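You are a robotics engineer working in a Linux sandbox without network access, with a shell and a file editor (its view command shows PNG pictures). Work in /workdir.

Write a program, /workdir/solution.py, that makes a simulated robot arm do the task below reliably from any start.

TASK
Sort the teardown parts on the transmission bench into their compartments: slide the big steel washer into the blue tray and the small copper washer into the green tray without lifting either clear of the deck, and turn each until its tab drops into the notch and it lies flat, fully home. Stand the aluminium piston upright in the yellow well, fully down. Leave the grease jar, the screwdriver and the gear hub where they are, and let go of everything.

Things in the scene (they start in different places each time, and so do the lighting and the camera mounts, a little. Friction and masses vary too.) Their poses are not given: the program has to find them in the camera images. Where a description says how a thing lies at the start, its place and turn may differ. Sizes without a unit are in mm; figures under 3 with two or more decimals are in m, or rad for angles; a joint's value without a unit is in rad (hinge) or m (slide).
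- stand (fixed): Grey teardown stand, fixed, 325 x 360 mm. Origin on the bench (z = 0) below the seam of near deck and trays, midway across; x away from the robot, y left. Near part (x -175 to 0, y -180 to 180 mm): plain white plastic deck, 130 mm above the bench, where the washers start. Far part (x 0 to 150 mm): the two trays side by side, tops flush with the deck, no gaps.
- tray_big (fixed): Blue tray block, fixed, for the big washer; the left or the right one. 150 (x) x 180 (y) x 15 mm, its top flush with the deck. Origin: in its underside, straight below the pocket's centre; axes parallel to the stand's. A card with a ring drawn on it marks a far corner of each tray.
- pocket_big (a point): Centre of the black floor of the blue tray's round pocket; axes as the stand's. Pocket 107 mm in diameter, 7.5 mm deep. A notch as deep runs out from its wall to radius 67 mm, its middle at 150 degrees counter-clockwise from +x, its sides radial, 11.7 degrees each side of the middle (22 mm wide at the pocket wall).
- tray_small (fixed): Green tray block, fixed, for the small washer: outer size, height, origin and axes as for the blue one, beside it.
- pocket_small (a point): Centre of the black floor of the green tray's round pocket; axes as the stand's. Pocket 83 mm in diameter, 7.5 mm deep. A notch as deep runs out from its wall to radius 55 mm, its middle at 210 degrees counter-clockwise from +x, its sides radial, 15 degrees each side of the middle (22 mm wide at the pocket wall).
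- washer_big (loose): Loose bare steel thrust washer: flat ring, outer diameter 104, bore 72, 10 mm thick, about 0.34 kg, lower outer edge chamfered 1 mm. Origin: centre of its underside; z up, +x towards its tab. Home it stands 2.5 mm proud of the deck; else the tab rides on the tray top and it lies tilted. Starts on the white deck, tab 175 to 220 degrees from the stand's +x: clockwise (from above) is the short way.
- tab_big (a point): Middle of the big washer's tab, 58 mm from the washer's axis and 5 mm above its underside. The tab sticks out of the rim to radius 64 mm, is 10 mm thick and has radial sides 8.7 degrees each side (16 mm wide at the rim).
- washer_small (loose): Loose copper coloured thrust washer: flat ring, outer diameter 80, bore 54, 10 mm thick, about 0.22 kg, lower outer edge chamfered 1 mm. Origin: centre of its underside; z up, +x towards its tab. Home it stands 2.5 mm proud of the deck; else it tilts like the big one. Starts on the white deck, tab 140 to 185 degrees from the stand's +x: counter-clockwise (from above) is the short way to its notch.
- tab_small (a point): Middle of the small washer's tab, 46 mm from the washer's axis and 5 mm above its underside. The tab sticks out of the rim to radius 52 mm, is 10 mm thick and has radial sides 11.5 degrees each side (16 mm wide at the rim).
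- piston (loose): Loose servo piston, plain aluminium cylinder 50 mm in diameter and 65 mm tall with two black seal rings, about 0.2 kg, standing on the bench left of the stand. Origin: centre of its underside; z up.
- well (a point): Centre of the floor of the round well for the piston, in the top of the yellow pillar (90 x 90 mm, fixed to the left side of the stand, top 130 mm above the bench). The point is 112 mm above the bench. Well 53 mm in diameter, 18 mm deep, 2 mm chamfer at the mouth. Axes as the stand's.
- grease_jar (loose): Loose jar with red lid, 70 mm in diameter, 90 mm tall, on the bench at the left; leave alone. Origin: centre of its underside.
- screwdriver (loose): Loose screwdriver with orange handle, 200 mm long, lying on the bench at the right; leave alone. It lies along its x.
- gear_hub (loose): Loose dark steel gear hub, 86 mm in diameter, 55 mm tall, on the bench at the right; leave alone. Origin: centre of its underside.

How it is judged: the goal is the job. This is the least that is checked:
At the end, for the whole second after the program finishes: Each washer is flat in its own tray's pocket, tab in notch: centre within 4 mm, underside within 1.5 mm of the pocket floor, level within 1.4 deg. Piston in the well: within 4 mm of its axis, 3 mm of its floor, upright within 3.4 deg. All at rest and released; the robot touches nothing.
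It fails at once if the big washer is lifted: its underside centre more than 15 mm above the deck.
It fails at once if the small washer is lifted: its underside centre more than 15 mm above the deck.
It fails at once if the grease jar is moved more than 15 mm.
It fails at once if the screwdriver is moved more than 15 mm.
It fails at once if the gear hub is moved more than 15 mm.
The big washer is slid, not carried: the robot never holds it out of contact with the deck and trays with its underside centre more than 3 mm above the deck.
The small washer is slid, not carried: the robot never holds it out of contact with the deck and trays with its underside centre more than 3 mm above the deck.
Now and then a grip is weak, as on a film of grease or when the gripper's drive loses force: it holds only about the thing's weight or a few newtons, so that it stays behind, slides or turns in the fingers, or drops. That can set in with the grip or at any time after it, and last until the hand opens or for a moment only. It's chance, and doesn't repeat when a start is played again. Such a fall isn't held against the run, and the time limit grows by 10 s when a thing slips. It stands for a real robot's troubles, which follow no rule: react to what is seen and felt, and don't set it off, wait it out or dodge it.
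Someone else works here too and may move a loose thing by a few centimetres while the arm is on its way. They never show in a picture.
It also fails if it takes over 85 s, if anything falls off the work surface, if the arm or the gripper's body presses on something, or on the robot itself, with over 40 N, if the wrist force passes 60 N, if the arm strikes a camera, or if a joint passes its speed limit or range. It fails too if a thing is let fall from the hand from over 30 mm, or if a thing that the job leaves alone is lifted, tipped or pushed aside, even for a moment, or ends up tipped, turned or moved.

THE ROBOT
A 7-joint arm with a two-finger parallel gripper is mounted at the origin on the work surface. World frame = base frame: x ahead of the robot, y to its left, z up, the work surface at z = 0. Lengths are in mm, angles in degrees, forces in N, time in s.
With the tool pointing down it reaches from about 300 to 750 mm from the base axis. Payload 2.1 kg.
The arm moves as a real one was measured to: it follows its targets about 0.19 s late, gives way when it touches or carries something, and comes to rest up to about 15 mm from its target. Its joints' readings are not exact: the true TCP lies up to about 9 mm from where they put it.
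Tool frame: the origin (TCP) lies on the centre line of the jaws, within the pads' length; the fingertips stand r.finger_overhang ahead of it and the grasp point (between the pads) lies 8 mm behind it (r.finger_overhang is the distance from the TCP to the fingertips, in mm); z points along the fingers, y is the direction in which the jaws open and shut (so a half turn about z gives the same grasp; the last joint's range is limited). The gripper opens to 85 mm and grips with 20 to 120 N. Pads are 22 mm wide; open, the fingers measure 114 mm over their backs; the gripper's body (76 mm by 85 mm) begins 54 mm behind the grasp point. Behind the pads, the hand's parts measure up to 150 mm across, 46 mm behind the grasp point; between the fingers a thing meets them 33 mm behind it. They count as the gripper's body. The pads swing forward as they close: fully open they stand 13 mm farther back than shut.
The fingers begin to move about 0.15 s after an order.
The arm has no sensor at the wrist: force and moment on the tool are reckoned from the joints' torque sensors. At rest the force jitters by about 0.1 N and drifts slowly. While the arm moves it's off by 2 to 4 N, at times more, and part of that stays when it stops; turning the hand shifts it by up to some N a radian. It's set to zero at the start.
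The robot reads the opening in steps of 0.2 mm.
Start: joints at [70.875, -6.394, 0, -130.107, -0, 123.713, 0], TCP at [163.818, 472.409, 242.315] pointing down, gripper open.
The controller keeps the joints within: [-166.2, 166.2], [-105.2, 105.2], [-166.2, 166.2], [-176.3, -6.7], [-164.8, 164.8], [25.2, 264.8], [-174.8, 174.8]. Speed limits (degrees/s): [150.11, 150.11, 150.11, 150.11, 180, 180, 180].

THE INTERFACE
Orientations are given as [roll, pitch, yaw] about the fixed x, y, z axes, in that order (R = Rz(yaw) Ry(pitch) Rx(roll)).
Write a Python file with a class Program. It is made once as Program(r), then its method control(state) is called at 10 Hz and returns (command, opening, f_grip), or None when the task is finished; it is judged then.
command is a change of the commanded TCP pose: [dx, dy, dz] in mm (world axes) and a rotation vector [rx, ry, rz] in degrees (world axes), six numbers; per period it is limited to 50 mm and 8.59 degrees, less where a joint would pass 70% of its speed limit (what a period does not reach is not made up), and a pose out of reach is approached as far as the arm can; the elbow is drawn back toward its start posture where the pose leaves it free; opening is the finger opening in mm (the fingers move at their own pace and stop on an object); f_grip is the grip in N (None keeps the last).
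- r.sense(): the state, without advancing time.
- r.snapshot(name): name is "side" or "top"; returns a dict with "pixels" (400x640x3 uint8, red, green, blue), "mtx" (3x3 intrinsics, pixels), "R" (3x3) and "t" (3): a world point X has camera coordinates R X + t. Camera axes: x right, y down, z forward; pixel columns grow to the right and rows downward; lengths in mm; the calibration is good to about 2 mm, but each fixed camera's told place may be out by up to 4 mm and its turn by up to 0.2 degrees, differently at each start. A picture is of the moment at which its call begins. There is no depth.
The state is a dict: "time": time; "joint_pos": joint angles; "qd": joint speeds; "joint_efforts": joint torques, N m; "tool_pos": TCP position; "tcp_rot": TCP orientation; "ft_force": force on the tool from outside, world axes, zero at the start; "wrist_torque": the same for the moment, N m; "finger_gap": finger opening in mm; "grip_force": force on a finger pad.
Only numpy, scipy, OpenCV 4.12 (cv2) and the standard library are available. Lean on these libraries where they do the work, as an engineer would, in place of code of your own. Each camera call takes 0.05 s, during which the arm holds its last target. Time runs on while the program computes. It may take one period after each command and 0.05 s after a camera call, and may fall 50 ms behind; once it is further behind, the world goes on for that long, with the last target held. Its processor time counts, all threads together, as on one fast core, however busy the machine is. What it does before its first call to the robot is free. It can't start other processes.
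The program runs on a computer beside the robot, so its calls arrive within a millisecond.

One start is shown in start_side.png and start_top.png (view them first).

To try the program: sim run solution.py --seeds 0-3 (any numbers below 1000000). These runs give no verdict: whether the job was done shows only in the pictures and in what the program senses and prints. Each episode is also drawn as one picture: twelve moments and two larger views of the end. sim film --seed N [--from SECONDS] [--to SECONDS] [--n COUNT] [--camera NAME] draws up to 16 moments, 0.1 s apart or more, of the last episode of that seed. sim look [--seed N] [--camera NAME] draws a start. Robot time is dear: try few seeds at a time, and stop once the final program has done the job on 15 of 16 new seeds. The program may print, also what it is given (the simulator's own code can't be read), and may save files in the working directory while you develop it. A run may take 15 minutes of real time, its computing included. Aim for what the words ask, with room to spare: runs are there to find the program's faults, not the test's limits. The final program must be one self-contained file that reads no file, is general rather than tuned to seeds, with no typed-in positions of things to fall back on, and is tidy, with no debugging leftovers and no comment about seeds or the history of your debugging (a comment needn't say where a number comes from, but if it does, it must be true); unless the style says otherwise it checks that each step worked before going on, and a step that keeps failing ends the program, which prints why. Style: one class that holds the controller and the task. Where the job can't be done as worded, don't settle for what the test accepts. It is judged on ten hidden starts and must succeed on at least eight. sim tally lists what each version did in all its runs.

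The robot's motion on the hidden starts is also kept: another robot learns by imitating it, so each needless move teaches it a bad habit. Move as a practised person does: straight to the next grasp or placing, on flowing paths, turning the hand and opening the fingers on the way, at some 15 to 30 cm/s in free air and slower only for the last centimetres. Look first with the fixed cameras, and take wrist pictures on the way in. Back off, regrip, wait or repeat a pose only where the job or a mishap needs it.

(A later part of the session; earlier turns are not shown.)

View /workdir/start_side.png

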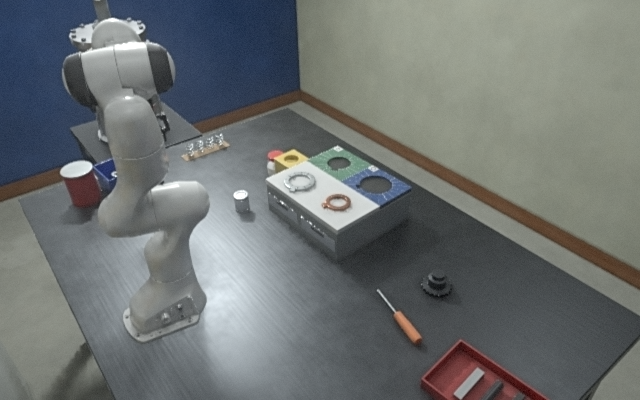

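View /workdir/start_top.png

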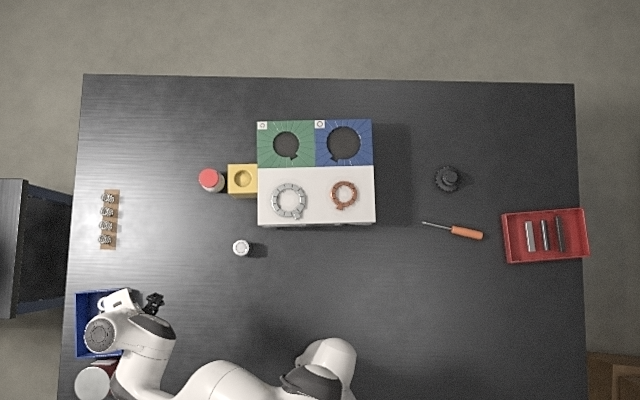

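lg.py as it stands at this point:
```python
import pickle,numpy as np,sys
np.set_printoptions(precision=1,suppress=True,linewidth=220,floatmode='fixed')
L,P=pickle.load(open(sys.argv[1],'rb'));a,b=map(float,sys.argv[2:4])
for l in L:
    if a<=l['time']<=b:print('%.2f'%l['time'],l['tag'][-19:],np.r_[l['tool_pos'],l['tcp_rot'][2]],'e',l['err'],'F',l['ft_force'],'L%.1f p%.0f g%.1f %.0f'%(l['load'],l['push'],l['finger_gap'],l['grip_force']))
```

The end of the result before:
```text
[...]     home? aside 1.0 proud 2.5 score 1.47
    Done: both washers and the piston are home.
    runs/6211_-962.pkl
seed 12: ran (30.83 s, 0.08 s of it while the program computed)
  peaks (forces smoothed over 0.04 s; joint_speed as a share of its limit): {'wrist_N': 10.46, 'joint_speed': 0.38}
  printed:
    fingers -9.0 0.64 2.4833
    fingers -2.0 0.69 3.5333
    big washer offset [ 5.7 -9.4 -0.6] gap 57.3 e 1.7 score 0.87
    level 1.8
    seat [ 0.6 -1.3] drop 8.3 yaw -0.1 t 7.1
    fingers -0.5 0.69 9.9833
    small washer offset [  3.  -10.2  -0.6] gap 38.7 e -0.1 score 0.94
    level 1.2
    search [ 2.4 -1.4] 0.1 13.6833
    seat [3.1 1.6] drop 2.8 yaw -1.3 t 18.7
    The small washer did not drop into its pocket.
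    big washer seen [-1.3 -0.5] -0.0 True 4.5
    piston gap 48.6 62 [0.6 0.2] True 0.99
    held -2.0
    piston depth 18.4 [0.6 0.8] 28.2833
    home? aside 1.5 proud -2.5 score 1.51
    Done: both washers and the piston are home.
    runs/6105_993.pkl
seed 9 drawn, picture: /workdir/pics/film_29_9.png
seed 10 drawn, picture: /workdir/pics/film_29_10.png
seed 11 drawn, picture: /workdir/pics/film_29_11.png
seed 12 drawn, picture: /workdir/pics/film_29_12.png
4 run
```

```bash
cd /workdir && python3 lg.py runs/6105_993.pkl 10.2 20; python3 lg.py runs/5934_-963.pkl 20.5 27.3
```

View /workdir/pics/film_29_12.png

```text
10.23 wash/fingers_s/wait [517.1   5.5 142.4 -36.9] e [ 1.9 -0.2  0.8 -0.0 -0.2  0.0] F [-0.1  2.0 -0.5] L-1.2 p0 g9.9 0
10.33 take_wash/fingers_s [517.4   5.6 142.6 -36.9] e [ 1.6 -0.3  0.6 -0.0 -0.2  0.0] F [ 0.2  1.9 -0.6] L-1.3 p0 g24.8 0
10.43 take_wash/fingers_s [518.3   6.0 143.3 -36.8] e [ 0.7 -0.7 -0.0 -0.0 -0.1 -0.0] F [-0.6  1.7 -1.1] L-1.8 p0 g38.7 30
10.53 wash/slide_was/wait [518.2   6.0 143.2 -36.9] e [ 0.8 -0.6  0.0 -0.0 -0.1 -0.0] F [-0.2  1.5 -1.7] L-2.4 p4 g38.7 28
10.68 wash/slide_was/wait [518.2   5.5 143.2 -36.9] e [ 0.8 -0.2  0.0 -0.0 -0.1  0.0] F [-0.2  1.6 -1.4] L-2.1 p5 g38.7 28
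10.78 wash/slide_was/wait [518.3   5.5 142.7 -36.9] e [ 0.7 -0.1  0.0 -0.0 -0.1  0.0] F [-3.6  0.3  4.7] L4.0 p5 g38.7 29
10.88 wash/slide_was/wait [519.0   6.0 142.7 -36.8] e [ 0.4 -0.3  0.0 -0.0 -0.1  0.0] F [-2.5 -1.4  2.6] L1.9 p6 g38.7 29
10.98 wash/slide_was/wait [521.5   8.2 142.8 -36.3] e [-0.4 -0.9  0.0 -0.0  0.0 -0.1] F [-2.9 -0.9  2.0] L1.3 p7 g38.7 29
11.08 wash/slide_was/wait [526.0  11.9 142.8 -35.4] e [-1.4 -1.6  0.0  0.0  0.2 -0.3] F [-1.6  0.3  2.0] L1.3 p7 g38.7 29
11.18 wash/slide_was/wait [532.2  17.0 142.8 -34.1] e [-2.1 -1.6  0.0  0.0  0.4 -0.3] F [-2.8 -1.2  2.5] L1.8 p8 g38.7 29
11.28 wash/slide_was/wait [539.5  23.1 142.8 -32.4] e [-1.7 -0.8  0.0  0.1  0.5 -0.3] F [-3.5 -0.1  3.9] L3.2 p8 g38.7 29
11.38 wash/slide_was/wait [547.9  30.7 142.8 -30.4] e [-0.7  0.3  0.0  0.1  0.5 -0.2] F [-2.4 -0.4  3.0] L2.3 p9 g38.7 29
11.48 wash/slide_was/wait [557.6  39.7 142.7 -28.1] e [ 0.3  1.0  0.0  0.2  0.5 -0.1] F [-2.7 -0.6  3.2] L2.5 p9 g38.7 29
11.58 wash/slide_was/wait [568.1  49.8 142.7 -25.7] e [ 0.8  0.9  0.0  0.2  0.4 -0.0] F [-3.2  0.3  3.3] L2.6 p10 g38.7 29
11.68 wash/slide_was/wait [577.8  59.7 143.0 -23.3] e [ 2.2  1.1  0.0  0.3  0.1 -0.0] F [-3.5 -0.3  4.3] L3.6 p10 g38.9 30
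11.78 wash/slide_was/wait [590.0  70.8 143.1 -20.8] e [ 1.1  0.2  0.0  0.2  0.4 -0.0] F [-2.4  0.3  5.1] L4.4 p11 g38.9 30
11.88 wash/slide_was/wait [601.9  81.1 143.2 -18.3] e [ 0.2 -0.1  0.0  0.2  0.4 -0.0] F [-3.5 -0.1  3.8] L3.1 p11 g38.9 30
11.98 wash/slide_was/wait [613.1  90.7 143.4 -15.9] e [ 0.2  0.5  0.0  0.2  0.4 -0.1] F [-2.3 -1.2  4.3] L3.6 p12 g38.9 30
12.08 wash/slide_was/wait [623.8 100.0 143.4 -13.4] e [ 0.6  1.2  0.0  0.3  0.2 -0.1] F [-3.6 -0.5  3.1] L2.4 p12 g38.9 30
12.18 wash/slide_was/wait [634.4 109.7 143.4 -10.9] e [ 1.0  1.7  0.0  0.3  0.1 -0.1] F [-3.6 -2.5  4.4] L3.7 p13 g38.9 30
12.28 wash/slide_was/wait [645.3 119.6 143.3  -8.5] e [ 1.2  1.9  0.0  0.3  0.1 -0.0] F [-2.4 -0.8  4.8] L4.1 p13 g38.9 30
12.38 wash/slide_was/wait [656.1 129.7 143.3  -6.0] e [ 1.5  1.9  0.0  0.3  0.0 -0.0] F [-3.9 -1.3  4.3] L3.6 p13 g38.9 30
12.48 wash/slide_was/wait [666.9 139.8 143.3  -3.7] e [1.6 1.8 0.0 0.3 0.0 0.0] F [-2.8 -0.6  5.4] L4.7 p13 g38.9 30
12.58 wash/slide_was/wait [676.8 148.9 143.3  -1.6] e [1.6 1.8 0.0 0.3 0.0 0.2] F [-3.7 -0.0  5.7] L5.0 p13 g38.9 30
12.68 wash/slide_was/wait [685.4 156.4 143.2   0.1] e [1.2 1.9 0.0 0.3 0.0 0.3] F [-4.1 -0.1  6.4] L5.7 p13 g38.9 30
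12.78 wash/slide_was/wait [692.4 162.0 143.2   1.4] e [ 0.5  1.9  0.0  0.2 -0.0  0.4] F [-3.5 -0.4  6.0] L5.3 p13 g38.9 30
12.88 wash/slide_was/wait [697.4 165.6 143.3   2.3] e [-0.5  2.1  0.0  0.2 -0.0  0.4] F [-4.3  0.1  7.4] L6.7 p13 g38.9 30
12.98 wash/slide_was/wait [700.4 167.2 143.2   2.8] e [-1.3  2.5  0.0  0.2 -0.1  0.4] F [-4.7  0.3  7.3] L6.6 p12 g38.9 30
13.08 wash/slide_was/wait [701.4 167.8 143.2   3.1] e [-1.5  2.7  0.0  0.1 -0.0  0.3] F [-4.9 -0.4  6.3] L5.6 p12 g38.9 30
13.18 wash/slide_was/wait [701.4 167.8 143.2   3.1] e [-1.4  2.7  0.0  0.1 -0.0  0.3] F [-4.4 -0.2  6.7] L6.0 p12 g38.9 30
13.28 wash/slide_was/wait [701.4 167.9 143.2   3.1] e [-1.4  2.6  0.0  0.1 -0.0  0.3] F [-4.2 -0.4  6.6] L5.9 p12 g38.9 30
13.38 slide_was/sink/wait [701.3 167.9 143.2   3.2] e [-1.4  2.6  0.0  0.1 -0.0  0.2] F [-3.7 -0.7  6.3] L5.6 p12 g38.9 30
13.48 slide_was/sink/wait [701.3 168.0 143.2   3.3] e [-1.4  2.5  0.0  0.1 -0.0  0.1] F [-3.7 -0.8  6.3] L5.6 p13 g38.9 30
13.58 slide_was/sink/wait [701.3 168.0 143.2   3.3] e [-1.3  2.5  0.0  0.2 -0.0  0.1] F [-3.6 -0.9  6.7] L6.0 p13 g38.9 30
13.68 _was/feel_arou/wait [701.3 168.1 143.1   3.3] e [-1.3  2.4  0.0  0.2 -0.0  0.1] F [-3.5 -1.0  7.3] L6.6 p13 g38.9 30
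13.78 _was/feel_arou/wait [701.3 168.1 143.0   3.3] e [-1.3  2.4  0.0  0.3  0.0  0.1] F [-3.5 -1.0  7.9] L7.2 p13 g38.9 30
13.88 _was/feel_arou/wait [701.3 168.1 143.0   3.4] e [-1.3  2.4  0.0  0.3  0.0  0.0] F [-3.5 -1.2  8.7] L8.0 p12 g38.9 30
13.98 _was/feel_arou/wait [701.3 168.2 143.1   3.6] e [-1.2  2.3  0.0  0.2 -0.0 -0.1] F [-4.2 -1.3  9.0] L8.3 p12 g38.9 30
14.08 _was/feel_arou/wait [701.5 168.4 143.3   3.9] e [-0.9  2.2  0.0  0.1 -0.0 -0.3] F [-3.5 -1.0  5.9] L5.2 p12 g38.9 30
14.18 _was/feel_arou/wait [702.2 169.2 143.3   4.5] e [-0.7  1.7  0.0  0.0  0.0 -0.3] F [-4.7 -1.5  6.5] L5.8 p12 g38.9 30
14.28 _was/feel_arou/wait [703.3 170.4 143.3   5.0] e [-0.7  0.8  0.0  0.1  0.1 -0.3] F [-3.9 -0.9  6.6] L5.9 p12 g38.9 30
14.38 _was/feel_arou/wait [703.7 171.0 143.3   5.2] e [-0.2  0.4  0.0  0.2  0.2 -0.1] F [-2.6 -1.2  6.2] L5.5 p12 g38.9 30
14.48 _was/feel_arou/wait [703.6 171.0 143.2   5.2] e [-0.5  0.5  0.0  0.2  0.2  0.1] F [-2.1 -1.8  8.1] L7.4 p12 g38.9 31
14.58 _was/feel_arou/wait [703.6 171.0 143.2   5.0] e [-1.9  0.5  0.0 -0.0  0.4  0.2] F [-1.5 -1.0  6.9] L6.2 p12 g38.9 31
14.68 _was/feel_arou/wait [703.5 171.0 143.3   5.0] e [-3.7  0.4  0.0 -0.2  0.6  0.1] F [-0.0 -0.5  6.4] L5.7 p12 g38.9 31
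14.78 _was/feel_arou/wait [703.4 170.9 143.4   4.9] e [-5.1  0.3  0.0 -0.3  0.7  0.0] F [1.7 0.0 5.8] L5.1 p12 g38.9 31
14.88 _was/feel_arou/wait [703.4 170.8 143.4   4.7] e [-5.6 -0.3  0.0 -0.4  0.7 -0.2] F [1.5 1.0 6.3] L5.6 p12 g38.9 31
14.98 _was/feel_arou/wait [703.4 170.5 143.5   4.4] e [-5.5 -1.5  0.0 -0.5  0.6 -0.7] F [0.9 1.4 6.6] L5.9 p12 g38.9 31
15.08 _was/feel_arou/wait [703.5 170.1 143.5   3.7] e [-5.2 -2.9  0.0 -0.7  0.6 -1.1] F [0.9 1.1 6.0] L5.3 p13 g38.9 31
15.18 _was/feel_arou/wait [703.6 169.6 143.5   2.9] e [-4.9 -3.8  0.0 -0.6  0.6 -1.1] F [0.1 2.4 5.9] L5.2 p13 g38.9 31
15.28 _was/feel_arou/wait [703.9 169.0 143.6   2.0] e [-4.0 -3.8  0.0 -0.4  0.7 -0.9] F [-0.2  1.8  4.3] L3.6 p13 g38.9 31
15.38 _was/feel_arou/wait [704.4 168.5 143.5   1.0] e [-2.4 -3.2  0.0 -0.2  0.5 -0.7] F [-0.8  2.3  5.0] L4.3 p14 g38.9 31
15.48 _was/feel_arou/wait [704.9 168.4 143.5   0.1] e [-0.6 -2.7  0.0 -0.2  0.2 -0.6] F [-1.0  3.2  5.9] L5.2 p14 g38.9 31
15.58 _was/feel_arou/wait [705.4 168.6 143.3  -0.6] e [ 1.0 -2.5  0.0 -0.1 -0.1 -0.6] F [-2.5  2.5  6.4] L5.7 p14 g38.9 31
15.68 _was/feel_arou/wait [705.5 168.9 143.2  -0.7] e [ 1.8 -1.7  0.0 -0.0 -0.2 -0.6] F [-2.6  0.4  6.8] L6.1 p13 g38.9 31
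15.78 _was/feel_arou/wait [705.5 169.0 143.1  -0.7] e [ 2.0  0.2  0.0  0.1 -0.2 -0.2] F [-2.9 -1.4  6.4] L5.7 p13 g38.9 31
15.88 _was/feel_arou/wait [705.4 169.8 143.0  -0.6] e [ 2.0  1.9  0.0  0.2 -0.2  0.3] F [-1.9 -1.1  5.0] L4.3 p14 g38.9 31
15.98 _was/feel_arou/wait [705.0 171.4 142.8  -0.2] e [ 2.3  2.2  0.0  0.2 -0.2  0.4] F [-1.7 -0.6  4.0] L3.3 p14 g38.9 31
16.08 _was/feel_arou/wait [704.5 172.7 141.8   0.8] e [ 1.8  1.9  0.0  0.2 -0.2  0.4] F [-2.0 -2.4  8.2] L7.5 p13 g38.9 34
16.18 _was/feel_arou/wait [704.5 172.7 141.6   2.2] e [-0.2  1.7  0.0  0.1  0.1  0.5] F [-0.3 -1.4  7.2] L6.5 p12 g38.9 34
16.28 _was/feel_arou/wait [704.0 172.7 141.5   3.8] e [-2.3  1.5  0.0  0.0  0.3  0.8] F [ 1.5 -1.5  7.1] L6.4 p12 g38.9 35
16.38 _was/feel_arou/wait [703.2 173.0 141.3   5.3] e [-3.5  0.8  0.0 -0.0  0.5  0.9] F [0.5 0.2 6.4] L5.7 p12 g38.9 34
16.48 _was/feel_arou/wait [702.2 173.2 141.2   6.6] e [-3.4 -0.6  0.0 -0.0  0.5  0.8] F [0.3 2.9 5.5] L4.8 p12 g38.9 34
16.58 _was/feel_arou/wait [701.9 173.5 141.2   7.7] e [-3.0 -3.0  0.0 -0.1  0.4  0.8] F [-0.2  2.8  5.8] L5.1 p12 g38.9 34
16.68 _was/feel_arou/wait [701.5 173.7 141.2   8.5] e [-2.4 -5.8  0.0 -0.2  0.4  1.3] F [-0.8  3.7  6.9] L6.2 p12 g38.9 35
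16.78 _was/feel_arou/wait [701.4 173.8 141.2   8.9] e [-1.9 -8.0  0.0 -0.4  0.3  1.8] F [-0.7  5.2  7.3] L6.6 p12 g38.9 35
16.88 _was/feel_arou/wait [701.2 174.0 141.3   9.2] e [-0.4 -9.0  0.0 -0.7  0.2  1.7] F [-0.9  5.1  5.0] L4.3 p13 g38.9 35
16.98 _was/feel_arou/wait [701.4 174.0 141.2   9.1] e [ 1.9 -8.8  0.0 -0.7 -0.1  1.0] F [-2.3  4.3  5.6] L4.9 p13 g38.9 35
17.08 _was/feel_arou/wait [701.5 174.0 141.2   9.1] e [ 4.7 -8.2  0.0 -0.6 -0.5  0.1] F [-4.0  4.3  5.5] L4.8 p13 g38.9 36
17.18 _was/feel_arou/wait [701.6 173.9 141.3   8.7] e [ 7.0 -7.4  0.0 -0.5 -0.9 -0.5] F [-5.6  3.7  6.0] L5.3 p13 g38.9 36
17.28 _was/feel_arou/wait [702.3 173.9 141.4   7.6] e [ 7.2 -5.8  0.0 -0.5 -0.9 -0.9] F [-6.2  0.9  6.3] L5.6 p13 g38.9 36
17.38 _was/feel_arou/wait [702.8 174.5 141.6   5.6] e [ 6.5 -3.4  0.0 -0.5 -0.9 -1.1] F [-5.5  2.4  7.6] L6.9 p13 g38.9 36
17.48 _was/feel_arou/wait [703.3 174.7 141.8   3.4] e [ 5.5  0.2  0.0 -0.4 -0.8 -1.5] F [-4.7 -0.9  6.8] L6.1 p14 g38.9 35
17.58 _was/feel_arou/wait [703.7 173.3 141.8   1.3] e [ 4.4  4.6  0.0 -0.0 -0.7 -1.8] F [-3.3 -1.8  8.6] L7.9 p13 g38.9 36
17.68 _was/feel_arou/wait [703.9 172.3 141.8  -0.4] e [ 2.5  6.9  0.0  0.3 -0.5 -1.8] F [-3.0 -3.4  8.6] L7.9 p13 g38.9 36
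17.78 _was/feel_arou/wait [704.1 170.9 141.9  -2.3] e [-0.7  8.5  0.0  0.5 -0.1 -1.4] F [-1.9 -1.4  7.1] L6.4 p13 g38.9 35
17.88 _was/feel_arou/wait [704.1 169.6 142.1  -4.0] e [-4.3  9.6  0.0  0.6  0.3 -1.5] F [-0.8 -2.7  7.2] L6.5 p13 g38.9 35
17.98 _was/feel_arou/wait [704.0 169.3 142.2  -4.4] e [-7.0  9.6  0.0  0.6  0.6 -2.1] F [ 0.8 -2.5  6.6] L5.9 p13 g38.9 35
18.08 _was/feel_arou/wait [704.0 169.3 142.3  -3.7] e [-7.3  8.5  0.0  0.6  0.6 -1.6] F [-2.3 -0.9  6.7] L6.0 p13 g38.9 35
18.18 _was/feel_arou/wait [703.2 169.8 142.1  -2.2] e [-4.4  6.2  0.0  0.6  0.4  0.1] F [-1.4 -0.9  4.9] L4.2 p13 g38.9 35
18.28 _was/feel_arou/wait [702.1 171.5 141.1  -0.4] e [-1.1  2.8  0.0  0.6  0.3  1.6] F [-1.4 -0.6  3.8] L3.1 p13 g38.9 35
18.38 _was/feel_arou/wait [701.9 171.6 140.6   0.8] e [0.4 1.7 0.0 0.5 0.2 2.3] F [-2.1 -2.4  7.0] L6.3 p12 g38.9 37
18.48 wash/slide_was/wait [701.9 171.5 140.6   1.6] e [0.0 0.0 0.0 0.5 0.2 0.0] F [-3.0 -1.7  6.6] L5.9 p12 g38.9 37
18.58 wash/slide_was/wait [702.0 171.3 140.6   2.2] e [-0.0  0.2  0.0  0.4  0.2 -0.6] F [-4.0 -1.4  6.7] L6.0 p12 g38.9 37
18.68 at_wash/let_go/wait [702.0 171.0 140.5   2.1] e [0.0 0.0 0.0 0.2 0.1 0.0] F [-3.3  0.8  7.2] L6.6 p0 g38.9 37
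18.78 at_wash/let_go/wait [702.1 171.1 140.7   1.8] e [-0.1 -0.1 -0.1 -0.1  0.1  0.2] F [-3.3  1.6  7.1] L6.4 p0 g38.9 37
18.88 at_wash/let_go/wait [702.3 171.2 141.6   1.8] e [-0.2 -0.1 -1.1 -0.1  0.0  0.3] F [-1.7  1.3  2.4] L1.7 p0 g38.9 35
18.98 at_wash/let_go/wait [702.3 171.2 141.9   1.8] e [-0.3 -0.1 -1.3 -0.1 -0.0  0.3] F [-0.9  1.2  1.5] L0.8 p0 g38.9 34
19.08 at_wash/let_go/wait [702.3 171.2 141.9   1.8] e [-0.3 -0.1 -1.4 -0.1 -0.0  0.3] F [-1.1  1.2  1.3] L0.6 p0 g38.9 34
19.18 wash/find_agai/wait [702.0 171.1 143.4   1.8] e [-0.0 -0.0 -1.5 -0.1 -0.2  0.3] F [-0.7  1.8 -0.6] L-1.3 p0 g33.9 0
19.28 wash/find_agai/wait [702.8 171.3 149.6   1.8] e [-0.7 -0.2  0.1 -0.0 -0.4  0.3] F [-1.5  1.5 -1.3] L-2.0 p0 g19.3 0
19.38 wash/find_agai/wait [704.5 171.8 161.2   1.8] e [-2.5 -0.7  2.7 -0.0 -0.4  0.3] F [ 0.1  0.8 -0.6] L-1.3 p0 g4.8 0
19.48 wash/find_agai/wait [705.7 172.1 176.2   1.8] e [-3.7 -1.0  2.8 -0.0 -0.3  0.3] F [-1.0  1.8 -1.3] L-2.0 p0 g3.9 0
19.58 wash/find_agai/wait [705.9 172.2 191.7   1.8] e [-3.8 -1.1  0.4 -0.1 -0.2  0.3] F [-1.4  1.6 -0.4] L-1.1 p0 g3.9 0
19.68 wash/find_agai/wait [705.1 172.1 205.4   1.8] e [-3.1 -0.9 -2.1 -0.1 -0.1  0.3] F [-0.0  2.2 -0.2] L-0.9 p0 g3.9 0
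19.78 wash/find_agai/wait [703.9 171.9 215.2   1.8] e [-2.4 -0.5 -2.1 -0.2  0.1  0.2] F [-0.4  0.8  0.1] L-0.6 p0 g3.9 0
19.88 wash/find_agai/wait [701.3 173.1 219.8   1.9] e [-2.7 -0.3 -1.5 -0.3  0.2  0.1] F [-0.1  0.5  0.4] L-0.3 p0 g3.9 0
19.98 wash/find_agai/wait [693.6 176.2 219.2   2.3] e [-2.2 -0.1 -0.2 -0.2 -0.3 -0.2] F [-0.6  0.5 -0.1] L-0.8 p0 g3.9 0
20.50 _pis/insert_pi/wait [545.7 157.6 195.1 -34.0] e [-1.1  4.0  1.5  0.2 -0.3  0.2] F [-3.2 -2.1 -2.5] L-2.6 p0 g48.4 62
20.60 _pis/insert_pi/wait [545.5 139.0 194.2 -34.0] e [-0.0  3.4  2.1  0.2 -0.3  0.2] F [-3.1 -1.4 -2.7] L-2.8 p0 g48.4 62
20.70 _pis/insert_pi/wait [545.1 126.1 192.5 -34.0] e [ 1.0  2.7  2.0  0.2 -0.2  0.2] F [-1.8 -1.6 -2.0] L-2.1 p0 g48.4 62
20.80 _pis/insert_pi/wait [544.5 119.2 189.4 -33.9] e [ 2.0  1.4  1.7  0.1 -0.2  0.1] F [-2.6 -2.1 -2.1] L-2.2 p0 g48.4 62
20.90 _pis/insert_pi/wait [543.2 117.2 186.3 -33.8] e [ 3.5  0.1  1.0  0.1 -0.2  0.1] F [-2.4 -2.1 -1.8] L-2.0 p0 g48.4 62
21.05 insert_pi/lower_unt [542.1 117.8 185.0 -33.8] e [ 4.6 -1.2 -0.3  0.1 -0.3 -0.0] F [-2.5 -1.7 -2.2] L0.0 p0 g48.4 62
21.15 insert_pi/lower_unt [542.1 118.2 185.0 -33.7] e [ 4.7 -1.6 -0.4  0.1 -0.3 -0.1] F [-2.9 -1.4 -3.0] L-0.6 p0 g48.4 62
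21.25 insert_pi/lower_unt [542.3 118.0 185.1 -33.7] e [ 4.9 -1.7 -0.5  0.1 -0.3 -0.1] F [-3.1 -1.2 -3.1] L-0.5 p0 g48.4 62
21.35 insert_pi/lower_unt [543.1 117.2 184.5 -33.7] e [ 5.1 -1.5 -0.3  0.1 -0.2 -0.0] F [-3.5 -0.8 -2.0] L0.5 p0 g48.4 62
21.45 insert_pi/lower_unt [544.6 116.1 182.8 -33.8] e [ 4.1 -0.8 -0.3  0.1 -0.1 -0.0] F [-3.1 -0.9 -1.8] L0.4 p0 g48.4 62
21.55 insert_pi/lower_unt [546.1 115.5 179.9 -33.8] e [ 2.6 -0.3 -0.6  0.1  0.0  0.0] F [-3.5 -0.5 -2.8] L-0.4 p0 g48.4 62
21.65 insert_pi/lower_unt [547.2 115.5 176.2 -33.8] e [ 1.6 -0.2 -0.4  0.1  0.1  0.0] F [-3.8 -0.7 -2.9] L-0.4 p0 g48.4 62
21.75 insert_pi/lower_unt [548.0 115.5 174.4 -33.8] e [ 0.7 -0.3 -2.1  0.0  0.1  0.0] F [-5.2 -1.5  4.1] L6.7 p0 g48.4 63
21.85 insert_pi/lower_unt [548.1 115.5 174.4 -33.8] e [ 0.7 -0.3 -5.6 -0.0  0.1  0.0] F [-5.6 -2.0  4.4] L7.0 p0 g48.4 63
21.95 insert_pi/sink/wait [548.1 115.4 174.3 -33.8] e [ 0.6 -0.3  0.0 -0.0  0.1  0.0] F [-6.3 -2.2  7.3] L9.8 p2 g48.4 63
22.05 insert_pi/sink/wait [548.2 115.3 174.1 -33.8] e [ 0.5 -0.2  0.0 -0.1  0.2  0.0] F [-6.5 -2.3  9.9] L12.5 p1 g48.4 64
22.15 insert_pi/sink/wait [548.5 115.8 174.6 -33.8] e [ 0.2 -0.6  0.0 -0.1  0.2  0.0] F [-3.6 -1.3 -0.8] L1.8 p2 g48.4 62
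22.25 insert_pi/sink/wait [548.5 116.5 174.7 -33.7] e [ 0.3 -1.3  0.0 -0.1  0.2 -0.1] F [-3.6 -1.4 -1.3] L1.2 p3 g48.4 62
22.35 insert_pi/sink/wait [548.4 116.7 174.6 -33.7] e [ 0.3 -1.6  0.0 -0.1  0.2 -0.1] F [-3.4 -1.7 -1.6] L0.9 p4 g48.4 62
22.45 insert_pi/sink/wait [548.4 116.6 174.6 -33.7] e [ 0.3 -1.4  0.0 -0.1  0.2 -0.1] F [-2.9 -0.5 -1.2] L1.3 p5 g48.4 62
22.55 insert_pi/sink/wait [548.4 116.5 174.5 -33.7] e [ 0.3 -1.4  0.0 -0.2  0.2 -0.1] F [-2.8 -0.5 -0.7] L1.9 p6 g48.4 62
22.65 insert_pi/sink/wait [548.4 116.5 174.5 -33.7] e [ 0.3 -1.3  0.0 -0.2  0.2 -0.1] F [-2.7 -0.7 -0.2] L2.3 p6 g48.4 62
22.75 insert_pi/sink/wait [548.4 116.5 174.5 -33.8] e [ 0.3 -1.3  0.0 -0.2  0.2 -0.0] F [-2.6 -0.8  0.2] L2.7 p7 g48.4 62
22.85 t_pi/feel_arou/wait [548.4 116.5 174.4 -33.8] e [ 0.3 -1.3  0.0 -0.2  0.2 -0.0] F [-2.8 -0.9  0.6] L3.1 p8 g48.4 62
22.95 t_pi/feel_arou/wait [548.4 116.5 174.4 -33.8] e [ 0.3 -1.3  0.0 -0.2  0.2 -0.0] F [-3.1 -0.9  0.8] L3.4 p8 g48.4 62
23.05 t_pi/feel_arou/wait [548.5 116.5 174.4 -33.8] e [ 0.3 -1.3  0.0 -0.2  0.2 -0.0] F [-3.5 -1.2  1.2] L3.8 p9 g48.4 62
23.15 t_pi/feel_arou/wait [548.7 116.6 174.3 -33.8] e [ 0.1 -1.3  0.0 -0.2  0.2 -0.0] F [-4.9 -2.7  2.6] L5.2 p9 g48.4 63
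23.25 t_pi/feel_arou/wait [549.2 117.3 174.3 -33.7] e [-0.2 -1.5  0.0 -0.2  0.2 -0.1] F [-4.7 -2.6  2.0] L4.6 p9 g48.4 63
23.35 t_pi/feel_arou/wait [550.5 119.0 174.2 -33.5] e [-0.9 -2.1  0.0 -0.2  0.2 -0.3] F [-4.7 -3.1  2.7] L5.3 p9 g48.4 63
23.45 t_pi/feel_arou/wait [551.9 121.1 174.2 -33.4] e [-1.7 -2.8  0.0 -0.3  0.3 -0.4] F [-3.9 -2.3  3.1] L5.7 p9 g48.4 63
23.55 t_pi/feel_arou/wait [552.2 121.9 174.3 -33.3] e [-1.6 -2.4  0.0 -0.2  0.3 -0.5] F [-2.5 -2.6  2.8] L5.4 p9 g48.4 63
23.65 t_pi/feel_arou/wait [552.1 121.7 174.2 -33.4] e [-2.0 -1.7  0.0 -0.2  0.3 -0.4] F [-1.6 -1.2  2.8] L5.3 p9 g48.4 63
23.75 t_pi/feel_arou/wait [551.7 121.6 174.2 -33.5] e [-3.0 -1.7  0.0 -0.2  0.3 -0.3] F [-0.9 -1.2  2.0] L4.6 p10 g48.4 63
23.85 t_pi/feel_arou/wait [550.7 121.3 174.2 -33.6] e [-3.8 -1.4  0.0 -0.3  0.3 -0.2] F [-1.6 -1.6  2.5] L5.1 p10 g48.4 63
23.95 t_pi/feel_arou/wait [549.4 120.6 174.3 -33.7] e [-3.9 -1.0  0.0 -0.3  0.2 -0.1] F [-1.5 -0.8  3.0] L5.6 p10 g48.4 63
24.05 t_pi/feel_arou/wait [548.6 119.6 174.2 -33.8] e [-3.6 -0.7  0.0 -0.3  0.2 -0.0] F [-1.5  0.1  3.0] L5.6 p10 g48.4 63
24.15 t_pi/feel_arou/wait [548.6 118.7 174.2 -33.9] e [-3.2 -1.0  0.0 -0.3  0.2  0.1] F [-3.0  0.3  3.4] L5.9 p10 g48.4 63
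24.25 t_pi/feel_arou/wait [548.7 117.9 174.1 -33.9] e [-2.7 -1.8  0.0 -0.3  0.1  0.1] F [-3.5  0.5  3.7] L6.2 p10 g48.4 63
24.35 t_pi/feel_arou/wait [548.9 117.3 174.1 -34.0] e [-2.1 -2.4  0.0 -0.3  0.1  0.2] F [-3.3  0.4  3.5] L6.0 p10 g48.4 63
24.45 t_pi/feel_arou/wait [548.9 117.1 174.1 -34.0] e [-1.1 -2.7  0.0 -0.3  0.1  0.2] F [-3.5  0.1  3.3] L5.8 p10 g48.4 63
24.55 t_pi/feel_arou/wait [549.1 117.2 174.1 -34.0] e [ 0.5 -2.5  0.0 -0.3  0.0  0.2] F [-4.1 -0.6  3.3] L5.9 p10 g48.4 63
24.65 t_pi/feel_arou/wait [549.9 117.0 173.9 -34.0] e [ 1.9 -1.9  0.0 -0.2 -0.1  0.2] F [-5.2 -1.0  4.9] L7.4 p9 g48.4 63
24.75 t_pi/feel_arou/wait [550.5 117.2 173.9 -33.9] e [ 3.0 -1.6  0.0 -0.1 -0.3  0.1] F [-4.7 -1.5  4.4] L7.0 p9 g48.4 63
24.85 t_pi/feel_arou/wait [550.9 117.5 173.9 -33.7] e [ 3.3 -0.9  0.0  0.1 -0.2 -0.1] F [-6.5 -3.7  6.5] L9.1 p9 g48.4 63
24.95 t_pi/feel_arou/wait [551.0 117.9 173.9 -33.5] e [ 3.0  0.7  0.0  0.2 -0.2 -0.3] F [-7.3 -4.5  7.0] L9.6 p8 g48.4 63
25.05 t_pi/feel_arou/wait [551.0 118.0 174.0 -33.5] e [ 2.6  2.9  0.0  0.3 -0.2 -0.3] F [-7.5 -5.3  6.8] L9.4 p7 g48.4 63
25.15 t_pi/feel_arou/wait [551.0 118.0 174.0 -33.5] e [ 2.0  4.7  0.0  0.3 -0.2 -0.3] F [-7.6 -5.1  6.1] L8.6 p7 g48.4 63
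25.25 t_pi/feel_arou/wait [550.5 118.3 174.2 -33.6] e [ 1.3  5.2  0.0  0.3 -0.2 -0.2] F [-3.6 -3.7  3.1] L5.7 p7 g48.4 63
25.35 t_pi/feel_arou/wait [550.1 119.3 174.3 -33.6] e [-0.3  3.9  0.0  0.2  0.0 -0.2] F [-2.9 -2.9  3.1] L5.7 p7 g48.4 63
25.45 t_pi/feel_arou/wait [549.0 120.6 174.4 -33.6] e [-1.8  2.1  0.0  0.1  0.2 -0.2] F [-1.6 -3.5  2.5] L5.0 p7 g48.4 63
25.55 t_pi/feel_arou/wait [547.6 121.2 174.5 -33.6] e [-2.5  1.0  0.0  0.1  0.3 -0.2] F [-1.2 -1.9  1.7] L4.2 p8 g48.4 63
25.65 t_pi/feel_arou/wait [547.0 120.1 174.4 -33.7] e [-2.7  0.7  0.0  0.1  0.2 -0.1] F [-2.4  0.7  2.5] L5.0 p8 g48.4 63
25.75 t_pi/feel_arou/wait [547.4 117.9 174.4 -33.9] e [-2.9  0.5  0.0  0.1  0.2  0.1] F [-3.4  0.4  3.0] L5.5 p8 g48.4 63
25.85 t_pi/feel_arou/wait [548.0 115.1 174.4 -34.2] e [-2.9  0.3  0.0  0.1  0.2  0.4] F [-4.5  1.0  3.1] L5.6 p8 g48.4 63
25.95 t_pi/feel_arou/wait [548.4 113.5 174.5 -34.3] e [-2.8 -0.4  0.0  0.1  0.2  0.5] F [-4.2  0.8  3.2] L5.8 p8 g48.4 63
26.05 t_pi/feel_arou/wait [548.6 113.3 174.5 -34.2] e [-1.6 -1.1  0.0  0.1  0.2  0.4] F [-4.9 -0.9  2.1] L4.6 p9 g48.4 63
26.15 t_pi/feel_arou/wait [548.9 113.4 174.4 -34.2] e [ 0.5 -0.8  0.0  0.1 -0.1  0.4] F [-5.9 -1.4  2.7] L5.3 p9 g48.4 63
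26.25 t_pi/feel_arou/wait [550.0 113.6 174.3 -34.1] e [ 2.2 -0.3  0.0  0.2 -0.3  0.4] F [-5.9 -1.1  2.9] L5.5 p9 g48.4 63
26.35 t_pi/feel_arou/wait [551.8 114.2 173.3 -34.1] e [ 2.6 -0.1  0.0  0.2 -0.3  0.3] F [-3.2 -1.1 -1.4] L1.2 p9 g48.4 62
26.45 insert_pi/sink/wait [551.4 116.1 169.2 -33.9] e [ 0.0  0.0  0.0  0.2 -0.7 -0.0] F [-2.2 -2.0 -2.5] L0.0 p7 g48.4 62
26.55 insert_pi/sink/wait [551.2 117.5 165.7 -33.7] e [ 0.3 -1.4  0.0  0.3 -0.8 -0.2] F [-2.6 -4.6 -1.7] L0.8 p5 g48.4 63
26.65 insert_pi/sink/wait [551.5 116.9 163.8 -33.8] e [-0.0 -0.7  0.0  0.3 -0.6 -0.1] F [-3.0 -1.5 -2.0] L0.5 p5 g48.4 62
26.75 insert_pi/sink/wait [551.0 115.2 160.9 -33.9] e [ 0.5  0.9  0.0  0.2 -0.4  0.0] F [-3.6 -1.0 -2.3] L0.3 p4 g48.4 62
26.85 insert_pi/sink/wait [550.9 114.1 158.7 -34.1] e [ 0.5  2.0  0.0  0.2 -0.2  0.2] F [-3.2  0.7 -1.5] L1.0 p4 g48.4 62
26.95 ace_pis/let_go/wait [550.3 114.4 157.5 -34.0] e [ 0.0  0.0  0.0  0.1 -0.1 -0.0] F [-3.8 -0.9 -1.6] L0.9 p0 g48.4 62
27.05 ace_pis/let_go/wait [549.8 115.1 156.5 -34.0] e [ 0.5 -0.7  1.0  0.1 -0.2 -0.1] F [-4.0 -2.3  1.3] L3.9 p0 g48.4 63
27.15 ace_pis/let_go/wait [549.8 115.0 156.5 -34.0] e [ 0.5 -0.5  1.0  0.1 -0.2 -0.1] F [-4.3 -1.2  0.5] L3.1 p0 g54.4 0
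27.25 ace_pis/let_go/wait [550.0 114.1 156.6 -34.1] e [ 0.3  0.3  0.9  0.1 -0.2  0.0] F [-4.3 -1.2  0.3] L2.9 p0 g68.7 0
```

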